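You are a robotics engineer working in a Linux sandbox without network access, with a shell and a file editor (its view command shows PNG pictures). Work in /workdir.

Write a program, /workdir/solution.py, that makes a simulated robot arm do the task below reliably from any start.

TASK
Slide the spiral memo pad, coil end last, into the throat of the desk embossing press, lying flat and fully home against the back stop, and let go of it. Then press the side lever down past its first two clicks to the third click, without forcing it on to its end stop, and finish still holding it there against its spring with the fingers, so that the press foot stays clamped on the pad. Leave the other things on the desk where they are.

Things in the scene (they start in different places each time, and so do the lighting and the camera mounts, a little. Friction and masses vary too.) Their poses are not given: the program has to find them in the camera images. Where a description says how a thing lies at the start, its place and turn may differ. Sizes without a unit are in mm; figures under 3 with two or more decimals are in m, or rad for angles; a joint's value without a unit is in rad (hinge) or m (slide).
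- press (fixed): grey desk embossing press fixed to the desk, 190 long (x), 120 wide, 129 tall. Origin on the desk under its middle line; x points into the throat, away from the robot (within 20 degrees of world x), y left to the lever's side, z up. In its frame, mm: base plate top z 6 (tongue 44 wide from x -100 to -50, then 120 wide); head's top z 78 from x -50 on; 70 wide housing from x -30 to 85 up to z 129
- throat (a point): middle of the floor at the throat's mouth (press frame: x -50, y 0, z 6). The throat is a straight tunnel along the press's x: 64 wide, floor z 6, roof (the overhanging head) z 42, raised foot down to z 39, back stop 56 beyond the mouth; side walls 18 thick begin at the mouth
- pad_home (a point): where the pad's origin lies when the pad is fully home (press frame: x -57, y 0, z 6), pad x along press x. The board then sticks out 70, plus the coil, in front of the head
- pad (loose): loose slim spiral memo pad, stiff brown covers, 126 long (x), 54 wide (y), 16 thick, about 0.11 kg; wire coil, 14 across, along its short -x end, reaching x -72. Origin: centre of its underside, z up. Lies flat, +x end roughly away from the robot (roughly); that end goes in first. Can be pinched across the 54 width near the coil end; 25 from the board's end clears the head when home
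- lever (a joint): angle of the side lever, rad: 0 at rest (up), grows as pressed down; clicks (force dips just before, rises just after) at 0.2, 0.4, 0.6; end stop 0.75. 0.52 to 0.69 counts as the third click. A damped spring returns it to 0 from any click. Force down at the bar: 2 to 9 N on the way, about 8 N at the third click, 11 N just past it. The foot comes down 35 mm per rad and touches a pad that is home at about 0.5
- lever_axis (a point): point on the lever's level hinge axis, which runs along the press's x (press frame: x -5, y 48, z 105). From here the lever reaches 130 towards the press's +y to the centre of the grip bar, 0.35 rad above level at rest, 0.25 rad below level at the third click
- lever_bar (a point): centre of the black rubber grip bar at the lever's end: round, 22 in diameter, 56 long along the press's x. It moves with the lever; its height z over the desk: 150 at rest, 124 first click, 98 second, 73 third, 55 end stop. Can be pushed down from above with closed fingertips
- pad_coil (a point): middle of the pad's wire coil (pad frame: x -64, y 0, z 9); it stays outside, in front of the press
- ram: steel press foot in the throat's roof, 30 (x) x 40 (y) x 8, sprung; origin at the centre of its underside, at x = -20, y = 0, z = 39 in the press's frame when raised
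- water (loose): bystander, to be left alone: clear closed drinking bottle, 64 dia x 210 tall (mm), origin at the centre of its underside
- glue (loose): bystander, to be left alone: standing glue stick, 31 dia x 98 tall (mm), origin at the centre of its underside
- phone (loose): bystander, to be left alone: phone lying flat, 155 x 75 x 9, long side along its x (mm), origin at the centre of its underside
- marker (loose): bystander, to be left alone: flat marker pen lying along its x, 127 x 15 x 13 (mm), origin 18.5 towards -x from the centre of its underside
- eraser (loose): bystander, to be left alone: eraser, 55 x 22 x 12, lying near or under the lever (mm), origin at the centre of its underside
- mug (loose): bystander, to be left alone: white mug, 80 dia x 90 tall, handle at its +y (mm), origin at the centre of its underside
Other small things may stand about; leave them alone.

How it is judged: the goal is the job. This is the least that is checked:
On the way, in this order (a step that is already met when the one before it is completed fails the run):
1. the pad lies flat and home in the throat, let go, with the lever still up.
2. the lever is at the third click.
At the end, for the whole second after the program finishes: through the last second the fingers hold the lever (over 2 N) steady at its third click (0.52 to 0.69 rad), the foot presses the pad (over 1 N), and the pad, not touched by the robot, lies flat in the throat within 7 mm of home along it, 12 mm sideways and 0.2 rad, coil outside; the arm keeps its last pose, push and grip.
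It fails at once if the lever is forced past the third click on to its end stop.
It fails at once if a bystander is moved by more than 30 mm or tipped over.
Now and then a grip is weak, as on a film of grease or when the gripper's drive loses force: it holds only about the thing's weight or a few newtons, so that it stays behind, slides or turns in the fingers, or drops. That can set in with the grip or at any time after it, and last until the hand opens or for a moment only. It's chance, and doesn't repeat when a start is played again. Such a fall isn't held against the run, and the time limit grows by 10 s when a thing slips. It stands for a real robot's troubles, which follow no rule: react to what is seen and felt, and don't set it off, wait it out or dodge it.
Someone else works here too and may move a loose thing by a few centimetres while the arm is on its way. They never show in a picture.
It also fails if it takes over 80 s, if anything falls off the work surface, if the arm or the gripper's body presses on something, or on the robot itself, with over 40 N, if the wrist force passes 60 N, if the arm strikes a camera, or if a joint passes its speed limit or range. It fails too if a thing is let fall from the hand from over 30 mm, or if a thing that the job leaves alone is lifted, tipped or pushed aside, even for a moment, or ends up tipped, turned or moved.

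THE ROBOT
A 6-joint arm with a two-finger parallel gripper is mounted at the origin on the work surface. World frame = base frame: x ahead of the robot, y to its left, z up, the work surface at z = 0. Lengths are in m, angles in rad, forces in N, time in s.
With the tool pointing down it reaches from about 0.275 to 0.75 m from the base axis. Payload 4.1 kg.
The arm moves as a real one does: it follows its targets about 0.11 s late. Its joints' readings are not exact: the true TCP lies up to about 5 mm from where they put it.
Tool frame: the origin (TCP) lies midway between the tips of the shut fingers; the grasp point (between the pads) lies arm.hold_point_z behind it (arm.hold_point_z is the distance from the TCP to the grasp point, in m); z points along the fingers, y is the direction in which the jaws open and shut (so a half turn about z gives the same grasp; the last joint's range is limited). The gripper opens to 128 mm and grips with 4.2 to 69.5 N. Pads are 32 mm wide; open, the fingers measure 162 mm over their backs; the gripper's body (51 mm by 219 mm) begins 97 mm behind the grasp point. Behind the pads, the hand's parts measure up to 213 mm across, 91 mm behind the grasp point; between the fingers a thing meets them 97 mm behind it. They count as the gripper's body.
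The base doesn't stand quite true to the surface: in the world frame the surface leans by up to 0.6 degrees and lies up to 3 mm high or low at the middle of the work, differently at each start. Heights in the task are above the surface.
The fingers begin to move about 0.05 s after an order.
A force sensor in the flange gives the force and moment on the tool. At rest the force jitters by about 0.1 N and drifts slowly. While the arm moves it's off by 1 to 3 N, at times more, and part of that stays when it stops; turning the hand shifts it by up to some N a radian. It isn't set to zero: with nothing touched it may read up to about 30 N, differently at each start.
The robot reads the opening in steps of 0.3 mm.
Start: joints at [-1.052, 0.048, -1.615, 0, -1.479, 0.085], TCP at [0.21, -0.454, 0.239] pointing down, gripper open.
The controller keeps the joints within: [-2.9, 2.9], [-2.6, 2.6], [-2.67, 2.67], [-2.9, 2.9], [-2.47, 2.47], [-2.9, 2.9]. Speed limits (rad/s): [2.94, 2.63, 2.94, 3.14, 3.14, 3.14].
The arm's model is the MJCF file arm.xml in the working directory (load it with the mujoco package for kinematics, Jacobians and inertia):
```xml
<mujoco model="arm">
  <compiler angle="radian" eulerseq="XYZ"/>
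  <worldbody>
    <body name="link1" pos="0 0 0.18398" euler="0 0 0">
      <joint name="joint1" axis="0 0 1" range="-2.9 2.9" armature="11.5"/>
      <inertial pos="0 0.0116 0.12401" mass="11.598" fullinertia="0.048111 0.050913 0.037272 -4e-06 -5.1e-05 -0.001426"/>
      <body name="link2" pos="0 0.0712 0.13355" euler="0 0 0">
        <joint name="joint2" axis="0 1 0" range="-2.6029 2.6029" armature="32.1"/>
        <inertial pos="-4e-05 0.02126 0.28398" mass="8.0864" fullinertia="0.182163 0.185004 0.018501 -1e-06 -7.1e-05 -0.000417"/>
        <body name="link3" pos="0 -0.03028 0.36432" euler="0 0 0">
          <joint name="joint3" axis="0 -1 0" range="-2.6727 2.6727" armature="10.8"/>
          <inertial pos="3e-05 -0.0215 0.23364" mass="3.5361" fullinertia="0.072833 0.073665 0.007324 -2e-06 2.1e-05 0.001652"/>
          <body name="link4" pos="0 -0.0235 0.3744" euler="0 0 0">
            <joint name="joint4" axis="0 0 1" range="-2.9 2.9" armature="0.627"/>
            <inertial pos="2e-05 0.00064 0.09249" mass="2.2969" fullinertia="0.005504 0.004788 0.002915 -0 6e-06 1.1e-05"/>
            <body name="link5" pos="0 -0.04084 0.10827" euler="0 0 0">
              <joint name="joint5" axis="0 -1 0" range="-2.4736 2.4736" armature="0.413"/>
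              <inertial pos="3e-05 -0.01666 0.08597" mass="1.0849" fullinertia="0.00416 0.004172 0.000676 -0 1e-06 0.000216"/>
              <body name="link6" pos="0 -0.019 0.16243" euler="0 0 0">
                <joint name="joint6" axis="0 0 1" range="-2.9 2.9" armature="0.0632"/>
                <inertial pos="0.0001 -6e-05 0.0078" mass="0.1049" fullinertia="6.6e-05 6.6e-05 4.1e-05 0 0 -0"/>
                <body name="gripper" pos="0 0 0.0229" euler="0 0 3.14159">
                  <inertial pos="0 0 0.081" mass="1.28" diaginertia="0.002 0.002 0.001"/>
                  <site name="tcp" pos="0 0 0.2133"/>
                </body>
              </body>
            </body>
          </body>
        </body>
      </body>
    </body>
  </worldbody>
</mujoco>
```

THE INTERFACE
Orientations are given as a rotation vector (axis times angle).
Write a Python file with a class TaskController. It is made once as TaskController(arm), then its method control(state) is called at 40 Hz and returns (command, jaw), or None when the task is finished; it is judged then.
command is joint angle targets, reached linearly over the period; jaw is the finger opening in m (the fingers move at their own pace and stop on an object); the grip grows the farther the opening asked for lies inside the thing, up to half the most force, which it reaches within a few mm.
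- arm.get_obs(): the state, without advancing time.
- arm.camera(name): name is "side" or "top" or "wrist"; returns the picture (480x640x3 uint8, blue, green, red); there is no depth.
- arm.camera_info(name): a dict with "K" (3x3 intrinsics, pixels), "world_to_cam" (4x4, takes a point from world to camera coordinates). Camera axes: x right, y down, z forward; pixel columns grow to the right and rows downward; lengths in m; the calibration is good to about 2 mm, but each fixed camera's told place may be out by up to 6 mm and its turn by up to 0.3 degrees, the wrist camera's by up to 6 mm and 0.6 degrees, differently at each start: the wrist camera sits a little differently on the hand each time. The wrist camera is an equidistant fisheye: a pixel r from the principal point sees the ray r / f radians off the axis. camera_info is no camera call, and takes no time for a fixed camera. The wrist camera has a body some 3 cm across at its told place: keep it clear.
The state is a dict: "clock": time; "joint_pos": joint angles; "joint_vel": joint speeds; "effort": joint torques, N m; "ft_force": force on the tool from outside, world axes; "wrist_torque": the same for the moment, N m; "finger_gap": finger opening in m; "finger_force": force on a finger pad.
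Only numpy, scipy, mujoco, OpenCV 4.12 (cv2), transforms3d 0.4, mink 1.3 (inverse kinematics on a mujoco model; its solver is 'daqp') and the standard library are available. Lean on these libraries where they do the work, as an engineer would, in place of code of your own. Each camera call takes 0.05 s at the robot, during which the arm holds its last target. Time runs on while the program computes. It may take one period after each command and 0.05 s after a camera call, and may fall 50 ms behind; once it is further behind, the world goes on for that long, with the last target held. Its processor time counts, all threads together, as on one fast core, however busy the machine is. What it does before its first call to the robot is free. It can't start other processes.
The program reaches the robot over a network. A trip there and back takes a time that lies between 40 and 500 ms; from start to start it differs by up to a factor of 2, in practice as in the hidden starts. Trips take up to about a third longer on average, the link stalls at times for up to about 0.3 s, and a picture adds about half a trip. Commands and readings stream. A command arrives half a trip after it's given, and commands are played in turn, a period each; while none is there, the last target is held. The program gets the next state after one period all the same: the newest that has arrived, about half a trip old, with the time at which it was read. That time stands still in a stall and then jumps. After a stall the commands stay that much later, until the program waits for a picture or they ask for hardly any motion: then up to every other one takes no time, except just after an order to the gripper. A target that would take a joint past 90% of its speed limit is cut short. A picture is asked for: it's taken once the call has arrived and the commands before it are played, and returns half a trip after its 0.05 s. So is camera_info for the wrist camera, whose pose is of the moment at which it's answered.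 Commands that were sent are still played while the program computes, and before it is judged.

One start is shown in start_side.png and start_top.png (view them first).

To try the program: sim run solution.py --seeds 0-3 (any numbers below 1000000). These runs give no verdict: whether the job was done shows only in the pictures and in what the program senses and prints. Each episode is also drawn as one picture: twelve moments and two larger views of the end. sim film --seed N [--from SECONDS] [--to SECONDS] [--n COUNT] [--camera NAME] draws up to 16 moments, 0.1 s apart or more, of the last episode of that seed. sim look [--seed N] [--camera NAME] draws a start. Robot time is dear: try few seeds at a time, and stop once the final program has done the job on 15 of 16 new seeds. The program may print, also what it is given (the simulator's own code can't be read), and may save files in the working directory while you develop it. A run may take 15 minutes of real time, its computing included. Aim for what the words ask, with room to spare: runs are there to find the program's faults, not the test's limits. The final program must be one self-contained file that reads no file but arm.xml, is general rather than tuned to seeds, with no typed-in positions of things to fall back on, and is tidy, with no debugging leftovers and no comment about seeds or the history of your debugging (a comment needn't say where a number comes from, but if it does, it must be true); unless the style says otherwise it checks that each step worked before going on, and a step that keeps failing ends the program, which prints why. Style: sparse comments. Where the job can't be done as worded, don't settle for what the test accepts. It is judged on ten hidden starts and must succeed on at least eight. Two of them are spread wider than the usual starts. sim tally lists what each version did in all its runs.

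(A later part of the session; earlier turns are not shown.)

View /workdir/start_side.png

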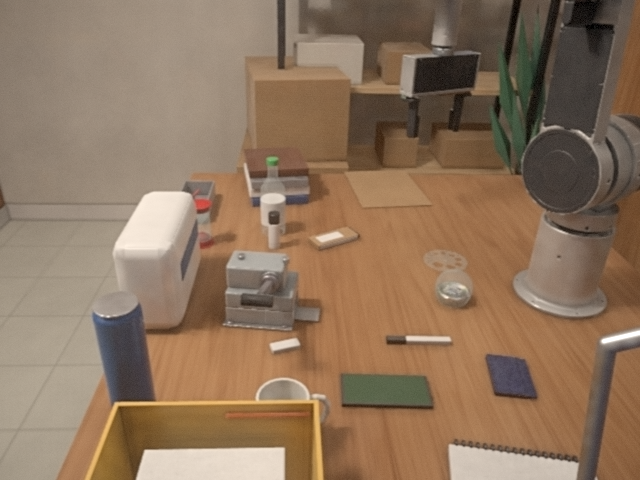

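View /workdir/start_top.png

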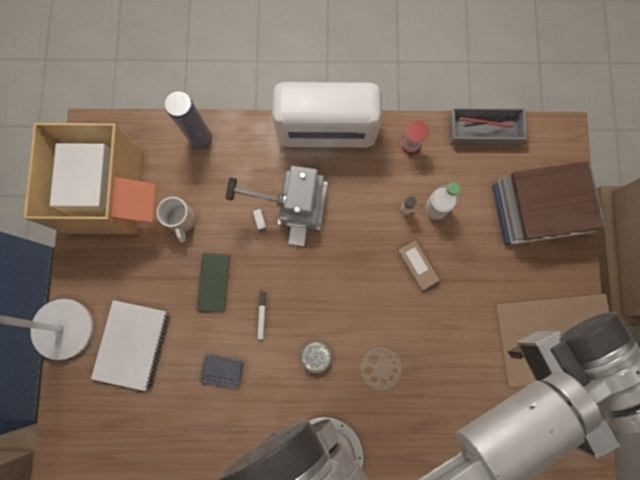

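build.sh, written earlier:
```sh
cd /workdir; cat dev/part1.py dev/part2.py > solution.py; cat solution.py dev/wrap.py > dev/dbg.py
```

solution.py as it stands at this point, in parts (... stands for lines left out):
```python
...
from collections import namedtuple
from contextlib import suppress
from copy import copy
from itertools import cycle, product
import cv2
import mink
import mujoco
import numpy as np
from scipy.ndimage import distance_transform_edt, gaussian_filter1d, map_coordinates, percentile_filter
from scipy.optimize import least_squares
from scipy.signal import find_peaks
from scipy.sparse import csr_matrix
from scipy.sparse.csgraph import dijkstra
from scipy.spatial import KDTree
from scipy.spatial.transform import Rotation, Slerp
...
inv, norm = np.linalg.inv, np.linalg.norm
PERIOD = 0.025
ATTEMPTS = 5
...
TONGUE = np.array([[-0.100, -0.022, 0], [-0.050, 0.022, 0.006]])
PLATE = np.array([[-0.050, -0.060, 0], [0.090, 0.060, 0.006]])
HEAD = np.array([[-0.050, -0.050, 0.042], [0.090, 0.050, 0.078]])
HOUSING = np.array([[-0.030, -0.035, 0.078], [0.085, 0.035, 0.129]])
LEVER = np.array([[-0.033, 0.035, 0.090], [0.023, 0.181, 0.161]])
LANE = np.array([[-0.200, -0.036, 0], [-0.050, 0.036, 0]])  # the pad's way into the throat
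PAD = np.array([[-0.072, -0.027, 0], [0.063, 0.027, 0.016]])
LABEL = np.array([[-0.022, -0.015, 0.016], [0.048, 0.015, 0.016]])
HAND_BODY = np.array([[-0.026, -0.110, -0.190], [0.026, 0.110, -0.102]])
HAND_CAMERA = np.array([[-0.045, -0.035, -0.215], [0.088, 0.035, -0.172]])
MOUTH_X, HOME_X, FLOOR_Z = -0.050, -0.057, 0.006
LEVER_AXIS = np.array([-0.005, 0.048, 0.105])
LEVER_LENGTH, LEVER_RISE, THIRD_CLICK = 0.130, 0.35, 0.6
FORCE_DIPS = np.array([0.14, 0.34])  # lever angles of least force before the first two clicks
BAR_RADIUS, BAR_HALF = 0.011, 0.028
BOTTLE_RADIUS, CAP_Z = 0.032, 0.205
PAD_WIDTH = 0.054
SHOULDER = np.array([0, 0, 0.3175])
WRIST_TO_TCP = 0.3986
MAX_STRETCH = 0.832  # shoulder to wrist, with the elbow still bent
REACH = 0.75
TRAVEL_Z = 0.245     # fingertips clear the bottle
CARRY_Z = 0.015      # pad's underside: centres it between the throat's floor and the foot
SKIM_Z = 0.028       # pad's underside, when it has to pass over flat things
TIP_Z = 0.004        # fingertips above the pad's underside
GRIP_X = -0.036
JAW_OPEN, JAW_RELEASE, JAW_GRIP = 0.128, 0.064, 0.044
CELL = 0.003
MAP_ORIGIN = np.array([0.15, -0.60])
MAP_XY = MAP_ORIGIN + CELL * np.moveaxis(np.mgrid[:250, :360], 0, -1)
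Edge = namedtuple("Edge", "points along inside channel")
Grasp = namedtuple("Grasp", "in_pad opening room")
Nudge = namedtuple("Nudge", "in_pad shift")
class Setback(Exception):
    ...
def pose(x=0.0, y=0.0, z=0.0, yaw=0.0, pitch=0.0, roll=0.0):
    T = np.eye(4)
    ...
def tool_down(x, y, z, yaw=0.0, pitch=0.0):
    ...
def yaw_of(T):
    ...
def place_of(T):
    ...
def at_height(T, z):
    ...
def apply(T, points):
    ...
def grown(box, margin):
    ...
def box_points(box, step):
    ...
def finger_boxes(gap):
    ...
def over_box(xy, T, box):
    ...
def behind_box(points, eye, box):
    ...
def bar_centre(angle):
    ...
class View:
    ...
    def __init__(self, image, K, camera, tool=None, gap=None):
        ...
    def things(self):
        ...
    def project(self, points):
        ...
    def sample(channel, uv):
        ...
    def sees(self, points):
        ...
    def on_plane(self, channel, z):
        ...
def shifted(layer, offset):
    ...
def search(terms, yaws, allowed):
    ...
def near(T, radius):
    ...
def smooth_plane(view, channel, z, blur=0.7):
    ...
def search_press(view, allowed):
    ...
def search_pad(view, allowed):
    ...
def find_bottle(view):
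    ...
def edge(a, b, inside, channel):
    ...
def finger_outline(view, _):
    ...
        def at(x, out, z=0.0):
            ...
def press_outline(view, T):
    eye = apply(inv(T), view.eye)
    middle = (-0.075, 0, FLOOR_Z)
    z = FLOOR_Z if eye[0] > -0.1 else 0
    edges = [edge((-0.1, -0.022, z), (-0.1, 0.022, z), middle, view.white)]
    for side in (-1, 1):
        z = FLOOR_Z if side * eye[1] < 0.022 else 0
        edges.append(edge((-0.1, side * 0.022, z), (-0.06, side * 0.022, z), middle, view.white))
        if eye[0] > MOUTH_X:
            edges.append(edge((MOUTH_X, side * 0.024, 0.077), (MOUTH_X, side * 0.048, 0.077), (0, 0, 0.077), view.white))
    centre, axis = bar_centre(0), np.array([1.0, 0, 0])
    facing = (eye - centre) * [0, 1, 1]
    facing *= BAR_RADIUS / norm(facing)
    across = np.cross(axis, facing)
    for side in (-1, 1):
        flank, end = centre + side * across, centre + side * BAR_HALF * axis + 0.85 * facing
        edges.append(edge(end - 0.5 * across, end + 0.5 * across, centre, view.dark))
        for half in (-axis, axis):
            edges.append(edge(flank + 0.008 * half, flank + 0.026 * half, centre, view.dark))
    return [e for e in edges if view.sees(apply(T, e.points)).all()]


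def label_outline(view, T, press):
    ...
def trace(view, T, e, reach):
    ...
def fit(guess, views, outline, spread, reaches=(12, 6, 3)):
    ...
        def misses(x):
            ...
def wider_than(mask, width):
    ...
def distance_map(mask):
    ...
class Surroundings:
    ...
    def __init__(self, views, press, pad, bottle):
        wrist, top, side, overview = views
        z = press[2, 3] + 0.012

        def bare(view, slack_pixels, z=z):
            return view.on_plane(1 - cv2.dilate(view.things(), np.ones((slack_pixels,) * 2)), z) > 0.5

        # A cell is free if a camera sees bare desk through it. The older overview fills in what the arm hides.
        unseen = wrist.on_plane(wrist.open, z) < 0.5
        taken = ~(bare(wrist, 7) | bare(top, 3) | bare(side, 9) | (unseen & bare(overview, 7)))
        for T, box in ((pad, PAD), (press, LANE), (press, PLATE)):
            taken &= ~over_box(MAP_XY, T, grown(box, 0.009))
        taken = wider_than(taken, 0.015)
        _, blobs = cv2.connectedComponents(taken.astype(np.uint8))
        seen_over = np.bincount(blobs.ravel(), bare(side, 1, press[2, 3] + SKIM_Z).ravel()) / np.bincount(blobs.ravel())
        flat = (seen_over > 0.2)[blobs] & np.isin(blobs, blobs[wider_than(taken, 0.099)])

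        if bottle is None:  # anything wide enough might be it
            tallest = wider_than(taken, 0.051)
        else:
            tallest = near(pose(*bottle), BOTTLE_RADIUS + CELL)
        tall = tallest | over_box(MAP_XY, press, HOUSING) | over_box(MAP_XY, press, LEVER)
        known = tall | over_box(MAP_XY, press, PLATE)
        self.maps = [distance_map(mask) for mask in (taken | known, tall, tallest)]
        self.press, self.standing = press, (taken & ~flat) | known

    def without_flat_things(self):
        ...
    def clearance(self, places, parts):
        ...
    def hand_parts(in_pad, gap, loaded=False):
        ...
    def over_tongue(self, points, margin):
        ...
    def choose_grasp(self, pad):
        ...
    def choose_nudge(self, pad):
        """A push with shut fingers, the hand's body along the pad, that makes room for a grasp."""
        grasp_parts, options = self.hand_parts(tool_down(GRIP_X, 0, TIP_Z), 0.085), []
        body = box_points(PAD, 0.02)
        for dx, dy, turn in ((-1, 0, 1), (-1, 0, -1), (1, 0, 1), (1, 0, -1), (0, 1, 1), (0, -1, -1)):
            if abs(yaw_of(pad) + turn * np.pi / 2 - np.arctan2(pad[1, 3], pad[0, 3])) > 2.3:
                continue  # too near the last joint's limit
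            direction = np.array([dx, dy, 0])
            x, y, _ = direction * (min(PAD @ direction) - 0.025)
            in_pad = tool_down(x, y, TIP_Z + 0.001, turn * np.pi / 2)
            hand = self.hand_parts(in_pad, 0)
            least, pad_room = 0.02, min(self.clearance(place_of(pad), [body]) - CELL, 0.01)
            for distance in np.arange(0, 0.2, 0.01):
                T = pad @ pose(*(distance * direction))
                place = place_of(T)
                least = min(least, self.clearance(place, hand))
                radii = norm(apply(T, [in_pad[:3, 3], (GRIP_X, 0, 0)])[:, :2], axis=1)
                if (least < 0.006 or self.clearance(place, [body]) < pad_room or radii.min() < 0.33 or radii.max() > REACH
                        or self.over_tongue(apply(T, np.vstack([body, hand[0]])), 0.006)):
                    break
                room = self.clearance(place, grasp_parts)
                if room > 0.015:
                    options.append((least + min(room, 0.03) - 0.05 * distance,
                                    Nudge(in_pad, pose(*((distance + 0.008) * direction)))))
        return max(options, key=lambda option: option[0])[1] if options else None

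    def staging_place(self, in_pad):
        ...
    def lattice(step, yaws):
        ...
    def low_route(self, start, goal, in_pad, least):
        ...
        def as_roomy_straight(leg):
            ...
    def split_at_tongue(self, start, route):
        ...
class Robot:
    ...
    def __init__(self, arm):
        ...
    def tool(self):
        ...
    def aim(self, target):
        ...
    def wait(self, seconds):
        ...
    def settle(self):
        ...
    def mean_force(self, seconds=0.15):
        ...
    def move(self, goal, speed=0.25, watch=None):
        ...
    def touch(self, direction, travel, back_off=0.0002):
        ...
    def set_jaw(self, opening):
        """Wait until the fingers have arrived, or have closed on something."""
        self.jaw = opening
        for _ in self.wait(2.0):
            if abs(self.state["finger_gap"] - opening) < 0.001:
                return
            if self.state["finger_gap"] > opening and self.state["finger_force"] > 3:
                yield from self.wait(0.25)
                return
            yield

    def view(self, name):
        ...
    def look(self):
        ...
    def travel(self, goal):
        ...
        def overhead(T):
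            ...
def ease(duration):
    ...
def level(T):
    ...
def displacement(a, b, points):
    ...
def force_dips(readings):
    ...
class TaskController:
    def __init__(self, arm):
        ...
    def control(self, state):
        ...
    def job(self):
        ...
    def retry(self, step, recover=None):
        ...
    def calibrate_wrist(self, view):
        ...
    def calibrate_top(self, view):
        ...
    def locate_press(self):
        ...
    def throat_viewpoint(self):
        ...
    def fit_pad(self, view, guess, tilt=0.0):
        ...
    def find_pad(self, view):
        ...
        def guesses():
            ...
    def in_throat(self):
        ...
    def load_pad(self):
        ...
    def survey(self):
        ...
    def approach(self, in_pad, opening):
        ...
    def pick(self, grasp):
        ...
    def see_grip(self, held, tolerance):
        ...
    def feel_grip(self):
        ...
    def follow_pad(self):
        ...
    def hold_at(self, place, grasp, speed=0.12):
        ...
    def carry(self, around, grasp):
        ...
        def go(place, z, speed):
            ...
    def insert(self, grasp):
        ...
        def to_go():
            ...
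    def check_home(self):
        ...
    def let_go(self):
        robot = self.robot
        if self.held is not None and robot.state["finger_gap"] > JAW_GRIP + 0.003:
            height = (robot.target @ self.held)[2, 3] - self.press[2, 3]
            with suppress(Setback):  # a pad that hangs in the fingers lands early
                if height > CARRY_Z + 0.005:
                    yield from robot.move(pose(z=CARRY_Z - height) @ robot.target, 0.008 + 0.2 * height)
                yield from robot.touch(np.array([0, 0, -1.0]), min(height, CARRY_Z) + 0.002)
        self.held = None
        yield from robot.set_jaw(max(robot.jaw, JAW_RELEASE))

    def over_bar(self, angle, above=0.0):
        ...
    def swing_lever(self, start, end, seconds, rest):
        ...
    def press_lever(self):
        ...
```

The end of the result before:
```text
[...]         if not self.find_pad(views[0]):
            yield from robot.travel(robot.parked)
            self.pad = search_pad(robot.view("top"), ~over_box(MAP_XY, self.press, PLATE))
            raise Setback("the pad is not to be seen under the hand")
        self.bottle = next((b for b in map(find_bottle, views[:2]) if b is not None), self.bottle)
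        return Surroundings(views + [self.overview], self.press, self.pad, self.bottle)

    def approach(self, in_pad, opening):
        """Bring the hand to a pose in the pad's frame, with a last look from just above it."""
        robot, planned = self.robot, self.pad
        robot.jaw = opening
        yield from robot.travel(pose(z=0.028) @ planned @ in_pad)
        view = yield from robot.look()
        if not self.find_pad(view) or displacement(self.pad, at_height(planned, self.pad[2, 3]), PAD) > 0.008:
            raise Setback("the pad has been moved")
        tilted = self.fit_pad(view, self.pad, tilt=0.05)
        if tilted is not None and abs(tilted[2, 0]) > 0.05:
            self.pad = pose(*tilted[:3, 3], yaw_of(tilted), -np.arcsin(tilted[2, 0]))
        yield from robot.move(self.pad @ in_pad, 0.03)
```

```bash
cd /workdir; python - <<'E'
def rep(s,a,b):
    assert s.count(a)==1,a
    return s.replace(a,b)
s=open('dev/part2.py').read()
s=rep(s,"        yield from robot.set_jaw(max(robot.jaw, JAW_RELEASE))\n","        if robot.jaw == JAW_GRIP:\n            yield from robot.set_jaw(JAW_RELEASE)\n")
s=rep(s,'self.state["finger_force"] > 3:','self.state["finger_force"] > 0.5:')
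open('dev/part2.py','w').write(s)
s=open('dev/part1.py').read()
s=rep(s,"< pad_room or radii.min()","< pad_room\n                        or radii.min()")
s=rep(s,"            edges.append(edge((MOUTH_X, side * 0.024, 0.077), (MOUTH_X, side * 0.048, 0.077), (0, 0, 0.077), view.white))","            z = HEAD[1, 2] - 0.001\n            edges.append(edge((MOUTH_X, side * 0.024, z), (MOUTH_X, side * 0.048, z), (0, 0, z), view.white))")
s=rep(s,"        _, blobs = cv2.connectedComponents(taken.astype","\n        # A wide thing is flat if the side camera sees desk just over it.\n        _, blobs = cv2.connectedComponents(taken.astype")
open('dev/part1.py','w').write(s)
E
sh dev/build.sh; sim run solution.py --seeds 2000-2007 | tee dev/a.log; sim film --seed 2000 --n 2 --camera top; python -c "
import cv2,glob,os;f=max(glob.glob('pics/part*'),key=os.path.getmtime);print(cv2.imread(f).shape)"
```

```text
seed 2000: ran (41.93 s, 1.55 s of it while the program computed)
  peaks (forces smoothed over 0.04 s; joint_speed as a share of its limit): {'wrist_N': 9.74, 'joint_speed': 0.51}; upsets: ['pad was moved 18 mm at 2.8 s']
  printed:
    The pad is home, 1.7 mm and 0.003 rad off
    The lever is held at its third click with 10.6 N
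seed 2001: ran (40.4 s, 1.42 s of it while the program computed)
  peaks (forces smoothed over 0.04 s; joint_speed as a share of its limit): {'wrist_N': 12.8, 'joint_speed': 0.39}
  printed:
    The pad is home, 0.9 mm and 0.004 rad off
    The lever is held at its third click with 12.6 N
seed 2002: ran (53.98 s, 1.75 s of it while the program computed)
  peaks (forces smoothed over 0.04 s; joint_speed as a share of its limit): {'wrist_N': 11.64, 'joint_speed': 0.43}
  printed:
    19.7 s, load_pad, try 1: the pad has slipped in the fingers
    The pad is home, 1.1 mm and 0.005 rad off
    The lever is held at its third click with 11.3 N
seed 2003: ran (40.62 s, 1.47 s of it while the program computed)
  peaks (forces smoothed over 0.04 s; joint_speed as a share of its limit): {'wrist_N': 11.46, 'joint_speed': 0.45}
  printed:
    The pad is home, 0.9 mm and 0.005 rad off
    The lever is held at its third click with 11.3 N
seed 2004: ran (43.32 s, 1.9 s of it while the program computed)
  peaks (forces smoothed over 0.04 s; joint_speed as a share of its limit): {'wrist_N': 10.65, 'joint_speed': 0.39}; upsets: ['pad was moved 35 mm at 8.9 s']
  printed:
    The pad is home, 1.3 mm and 0.004 rad off
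    The lever is held at its third click with 10.8 N
seed 2005: ran (45.78 s, 2.03 s of it while the program computed)
  peaks (forces smoothed over 0.04 s; joint_speed as a share of its limit): {'wrist_N': 11.37, 'joint_speed': 0.36}; upsets: ['pad was moved 27 mm at 10.6 s']
  printed:
    12.0 s, load_pad, try 1: the pad has been moved
    The pad is home, 2.1 mm and 0.001 rad off
    The lever is held at its third click with 10.3 N
seed 2006: ran (43.1 s, 1.66 s of it while the program computed)
  peaks (forces smoothed over 0.04 s; joint_speed as a share of its limit): {'wrist_N': 13.11, 'joint_speed': 0.44}; upsets: ['pad was moved 24 mm at 9.3 s']
  printed:
    The pad is home, 1.2 mm and 0.004 rad off
    The lever is held at its third click with 12.1 N
seed 2007: ran (39.16 s, 1.75 s of it while the program computed)
  peaks (forces smoothed over 0.04 s; joint_speed as a share of its limit): {'wrist_N': 12.0, 'joint_speed': 0.4}; upsets: ['pad was moved 34 mm at 7.7 s']
  printed:
    The pad is home, 1.9 mm and 0.000 rad off
    The lever is held at its third click with 10.7 N
seed 2000 drawn, picture: /workdir/pics/film_43_2000.png
seed 2001 drawn, picture: /workdir/pics/film_43_2001.png
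seed 2002 drawn, picture: /workdir/pics/film_43_2002.png
seed 2003 drawn, picture: /workdir/pics/film_43_2003.png
seed 2004 drawn, picture: /workdir/pics/film_43_2004.png
seed 2005 drawn, picture: /workdir/pics/film_43_2005.png
seed 2006 drawn, picture: /workdir/pics/film_43_2006.png
seed 2007 drawn, picture: /workdir/pics/film_43_2007.png
8 run
picture: /workdir/pics/part_4_2000.png
(450, 1200, 3)
```

```bash
cd /workdir; sim run solution.py --seeds 2008-2015 | grep -v drawn; cat > dev/ver.py <<'E'
import cv2,numpy as np,subprocess,glob
for n,rng in enumerate((range(2000,2008),range(2008,2016))):
    T=[]
    for s in rng:
        f=cv2.imread(subprocess.check_output(f'sim film --seed {s} --n 2 --camera top',shell=True,text=True).split()[-1]);a,b=f[:,:600],f[:,600:]
        w=cv2.imread(glob.glob(f'pics/film_*_{s}.png')[0])[675:,:600][60:360,150:480]
        c=lambda i:i[80:380,150:480];t=np.hstack([c(b),c(cv2.convertScaleAbs(cv2.absdiff(a,b),alpha=3)),w]);cv2.putText(t,str(s),(5,20),0,.7,(0,255,255),2);T.append(t)
    cv2.imwrite(f'dev/v{n}.png',np.vstack([np.hstack(T[i:i+2]) for i in range(0,8,2)]))
E
python dev/ver.py
```

View /workdir/dev/v0.png

View /workdir/dev/v1.png

```text
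seed 2008: ran (44.95 s, 1.47 s of it while the program computed)
  peaks (forces smoothed over 0.04 s; joint_speed as a share of its limit): {'wrist_N': 11.37, 'joint_speed': 0.73}
  printed:
    The pad is home, 1.8 mm and 0.000 rad off
    The lever is held at its third click with 10.4 N
seed 2009: ran (49.58 s, 2.24 s of it while the program computed)
  peaks (forces smoothed over 0.04 s; joint_speed as a share of its limit): {'wrist_N': 13.96, 'joint_speed': 0.44}; upsets: ['pad was moved 31 mm at 9.0 s']
  printed:
    15.1 s, load_pad, try 1: the grip has gone weak
    The pad is home, 1.9 mm and 0.003 rad off
    The lever is held at its third click with 12.2 N
seed 2010: ran (57.23 s, 1.74 s of it while the program computed)
  peaks (forces smoothed over 0.04 s; joint_speed as a share of its limit): {'wrist_N': 9.83, 'joint_speed': 0.49}
  printed:
    19.7 s, load_pad, try 1: the pad has slipped in the fingers
    The pad is home, 1.8 mm and 0.000 rad off
    The lever is held at its third click with 10.4 N
seed 2011: ran (44.73 s, 1.99 s of it while the program computed)
  peaks (forces smoothed over 0.04 s; joint_speed as a share of its limit): {'wrist_N': 11.76, 'joint_speed': 0.36}; upsets: ['pad was moved 30 mm at 10.3 s']
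  printed:
    11.7 s, load_pad, try 1: the pad has been moved
    The pad is home, 1.3 mm and 0.003 rad off
    The lever is held at its third click with 10.3 N
seed 2012: ran (39.28 s, 1.36 s of it while the program computed)
  peaks (forces smoothed over 0.04 s; joint_speed as a share of its limit): {'wrist_N': 12.07, 'joint_speed': 0.37}
  printed:
    The pad is home, 1.4 mm and 0.003 rad off
    The lever is held at its third click with 11.5 N
seed 2013: ran (38.64 s, 1.73 s of it while the program computed)
  peaks (forces smoothed over 0.04 s; joint_speed as a share of its limit): {'wrist_N': 11.55, 'joint_speed': 0.37}; upsets: ['pad was moved 24 mm at 2.6 s']
  printed:
    The pad is home, 1.7 mm and 0.003 rad off
    The lever is held at its third click with 11.2 N
seed 2014: ran (41.78 s, 2.14 s of it while the program computed)
  peaks (forces smoothed over 0.04 s; joint_speed as a share of its limit): {'wrist_N': 11.2, 'joint_speed': 0.64}; upsets: ['pad was moved 28 mm at 3.1 s']
  printed:
    The pad is home, 1.8 mm and 0.001 rad off
    The lever is held at its third click with 9.7 N
seed 2015: ran (40.13 s, 1.99 s of it while the program computed)
  peaks (forces smoothed over 0.04 s; joint_speed as a share of its limit): {'wrist_N': 11.13, 'joint_speed': 0.69}; upsets: ['pad was moved 31 mm at 5.3 s']
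  printed:
    The pad is home, 1.4 mm and 0.003 rad off
    The lever is held at its third click with 11.2 N
8 run
```

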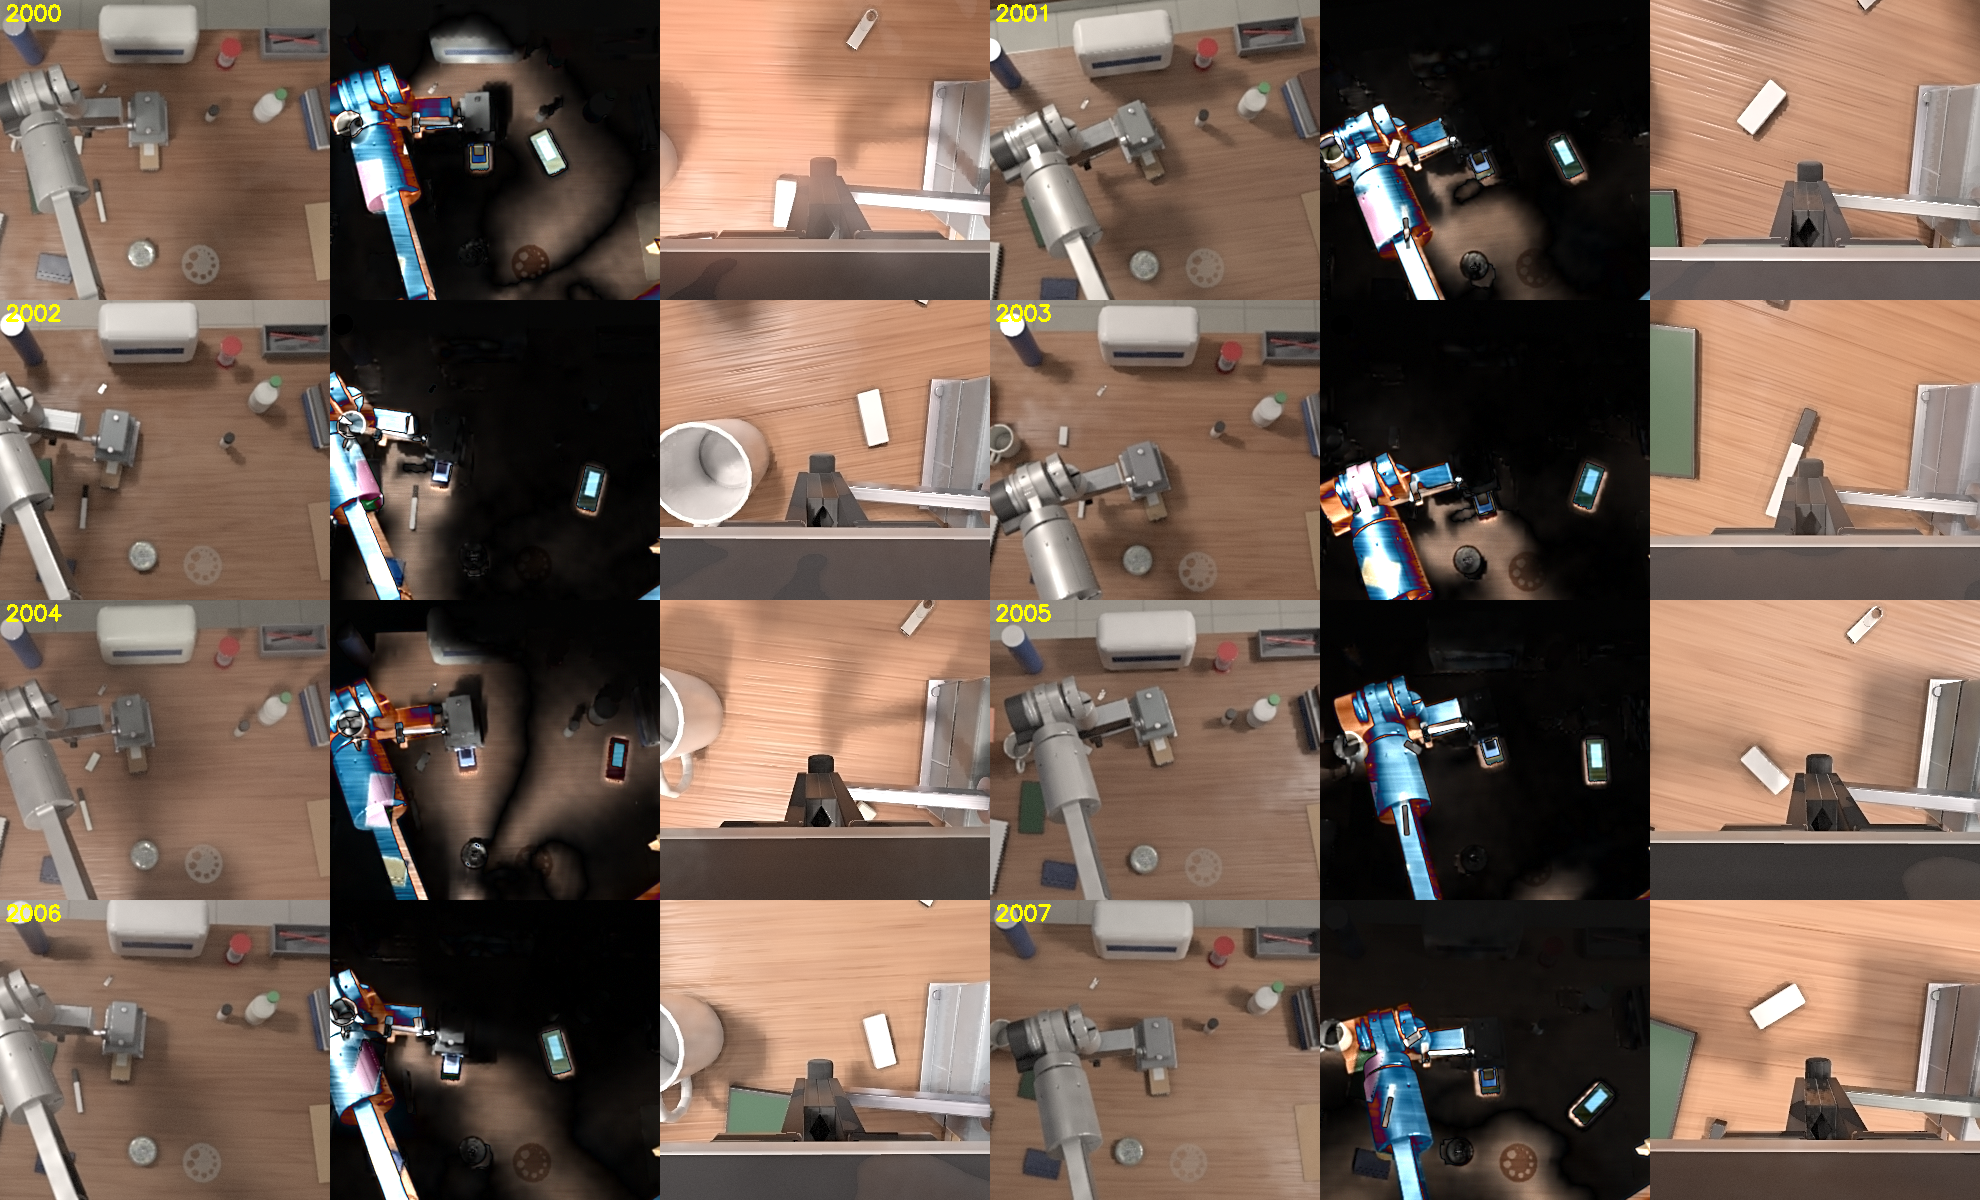

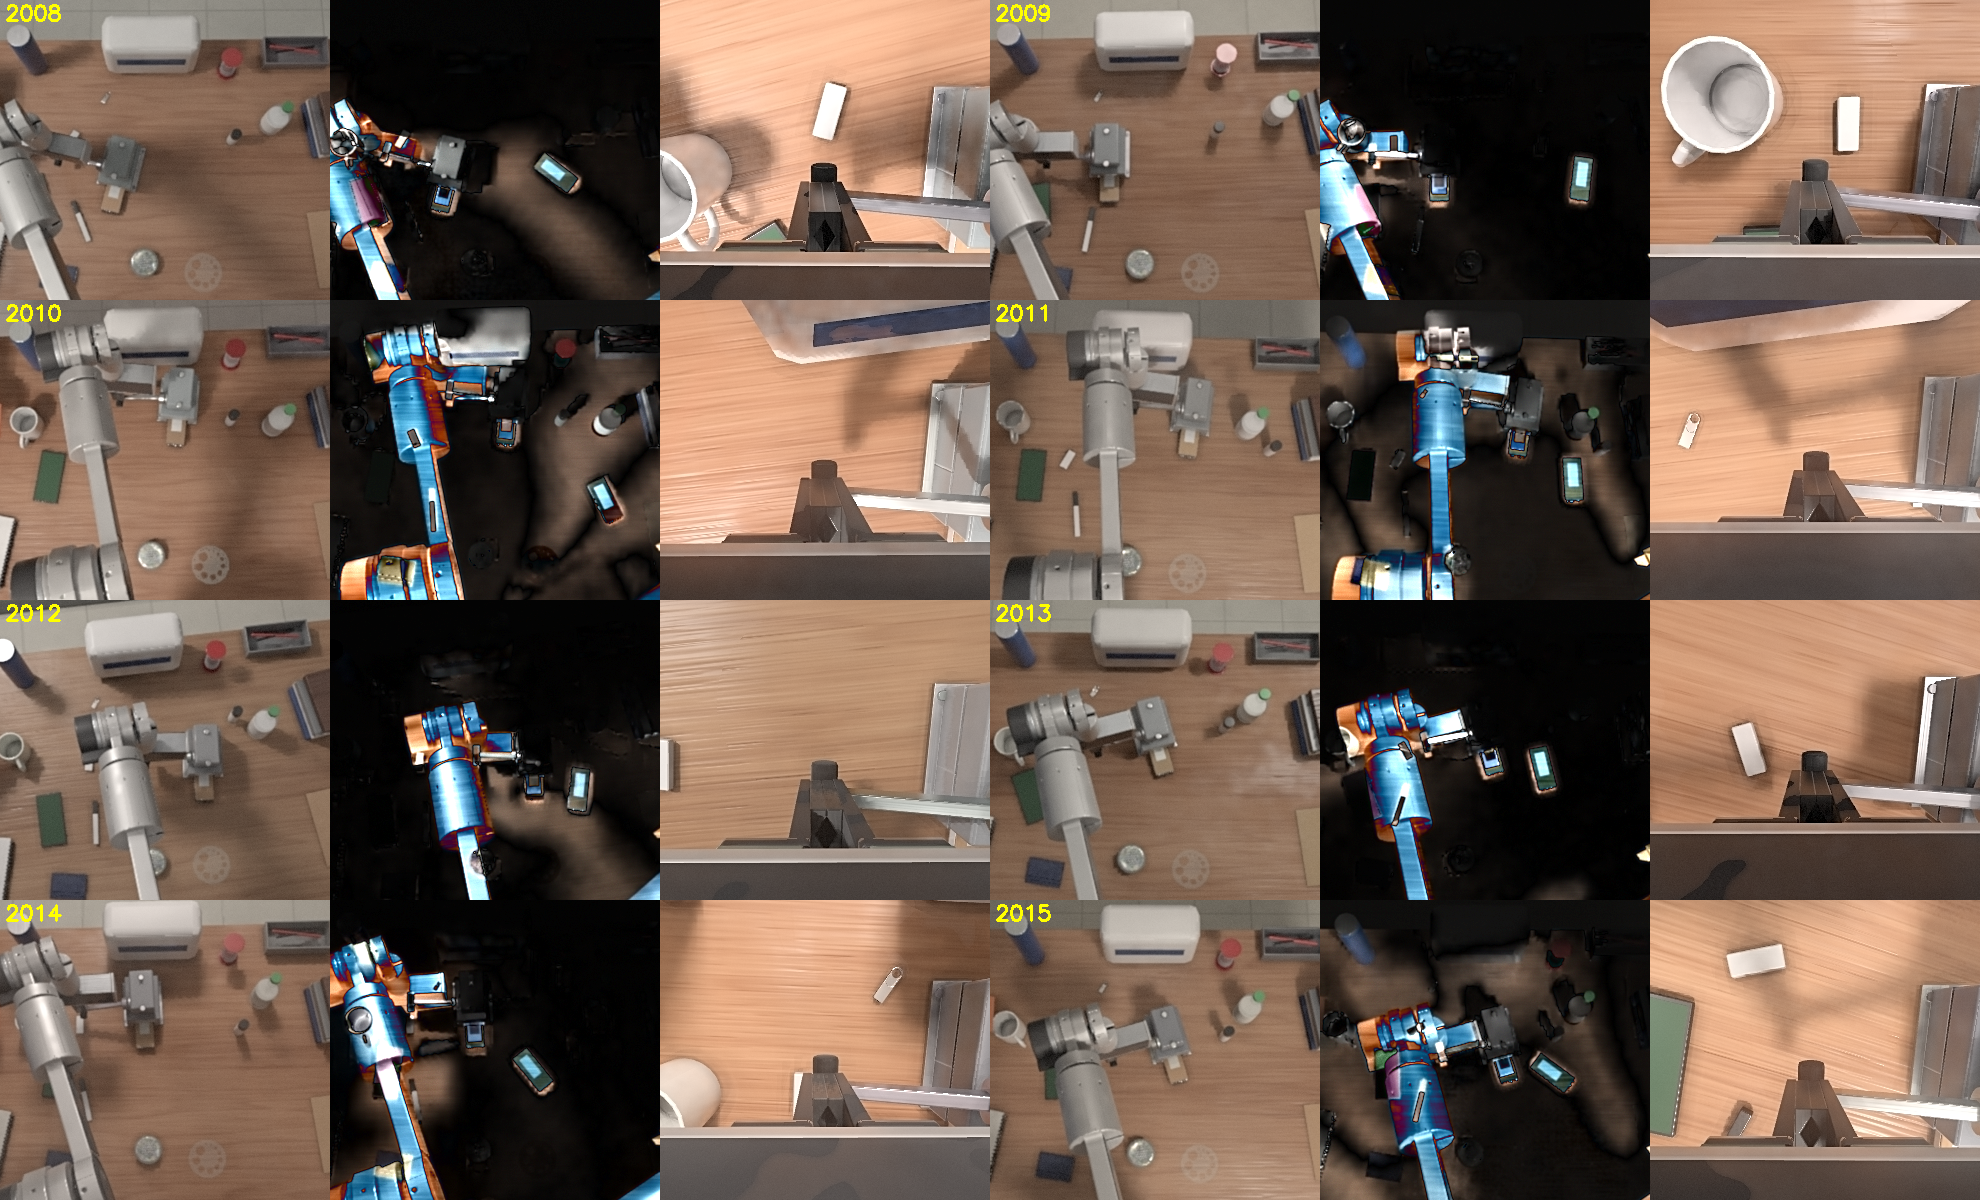

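```bash
cd /workdir; sim tally; grep -n -i "seed\|pickle\|open(\|debug" solution.py
```

```text
version 1, dev/probe0.py: 1 runs, on seeds 0; peak wrist force 0 N, highest fall 0 mm, largest shift of a thing to be left alone 0 mm
version 2, dev/probe1.py: 1 runs, on seeds 0; peak wrist force 22 N, highest fall 0 mm, largest shift of a thing to be left alone 0 mm
version 3, dev/dbg.py: 2 runs, on seeds 0-1; peak wrist force 13 N, highest fall 0 mm, largest shift of a thing to be left alone 0 mm
version 4, dev/dbg.py: 4 runs, on seeds 6,11,38,93; peak wrist force 12 N, highest fall 0 mm, largest shift of a thing to be left alone 21 mm
version 5, dev/dbg.py: 4 runs, on seeds 6,11,16,38; peak wrist force 12 N, highest fall 0 mm, largest shift of a thing to be left alone 34 mm
version 6, dev/dbg.py: 6 runs, on seeds 2-3,7,14,39,58; peak wrist force 17 N, highest fall 1 mm, largest shift of a thing to be left alone 0 mm
version 7, dev/dbg.py: 8 runs, on seeds 7,58,100-105; peak wrist force 13 N, highest fall 1 mm, largest shift of a thing to be left alone 0 mm
version 8, dev/dbg.py: 4 runs, on seeds 18,38,90,102; peak wrist force 23 N, highest fall 0 mm, largest shift of a thing to be left alone 38 mm
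version 9, dev/dbg.py: 3 runs, on seeds 18,38,102; peak wrist force 16 N, highest fall 0 mm, largest shift of a thing to be left alone 0 mm
version 10, dev/inj.py: 2 runs, on seeds 0,11; peak wrist force 15 N, highest fall 1 mm, largest shift of a thing to be left alone 0 mm
version 11, solution.py as it stands: 16 runs, on seeds 2000-2015; peak wrist force 14 N, highest fall 1 mm, largest shift of a thing to be left alone 1 mm
```

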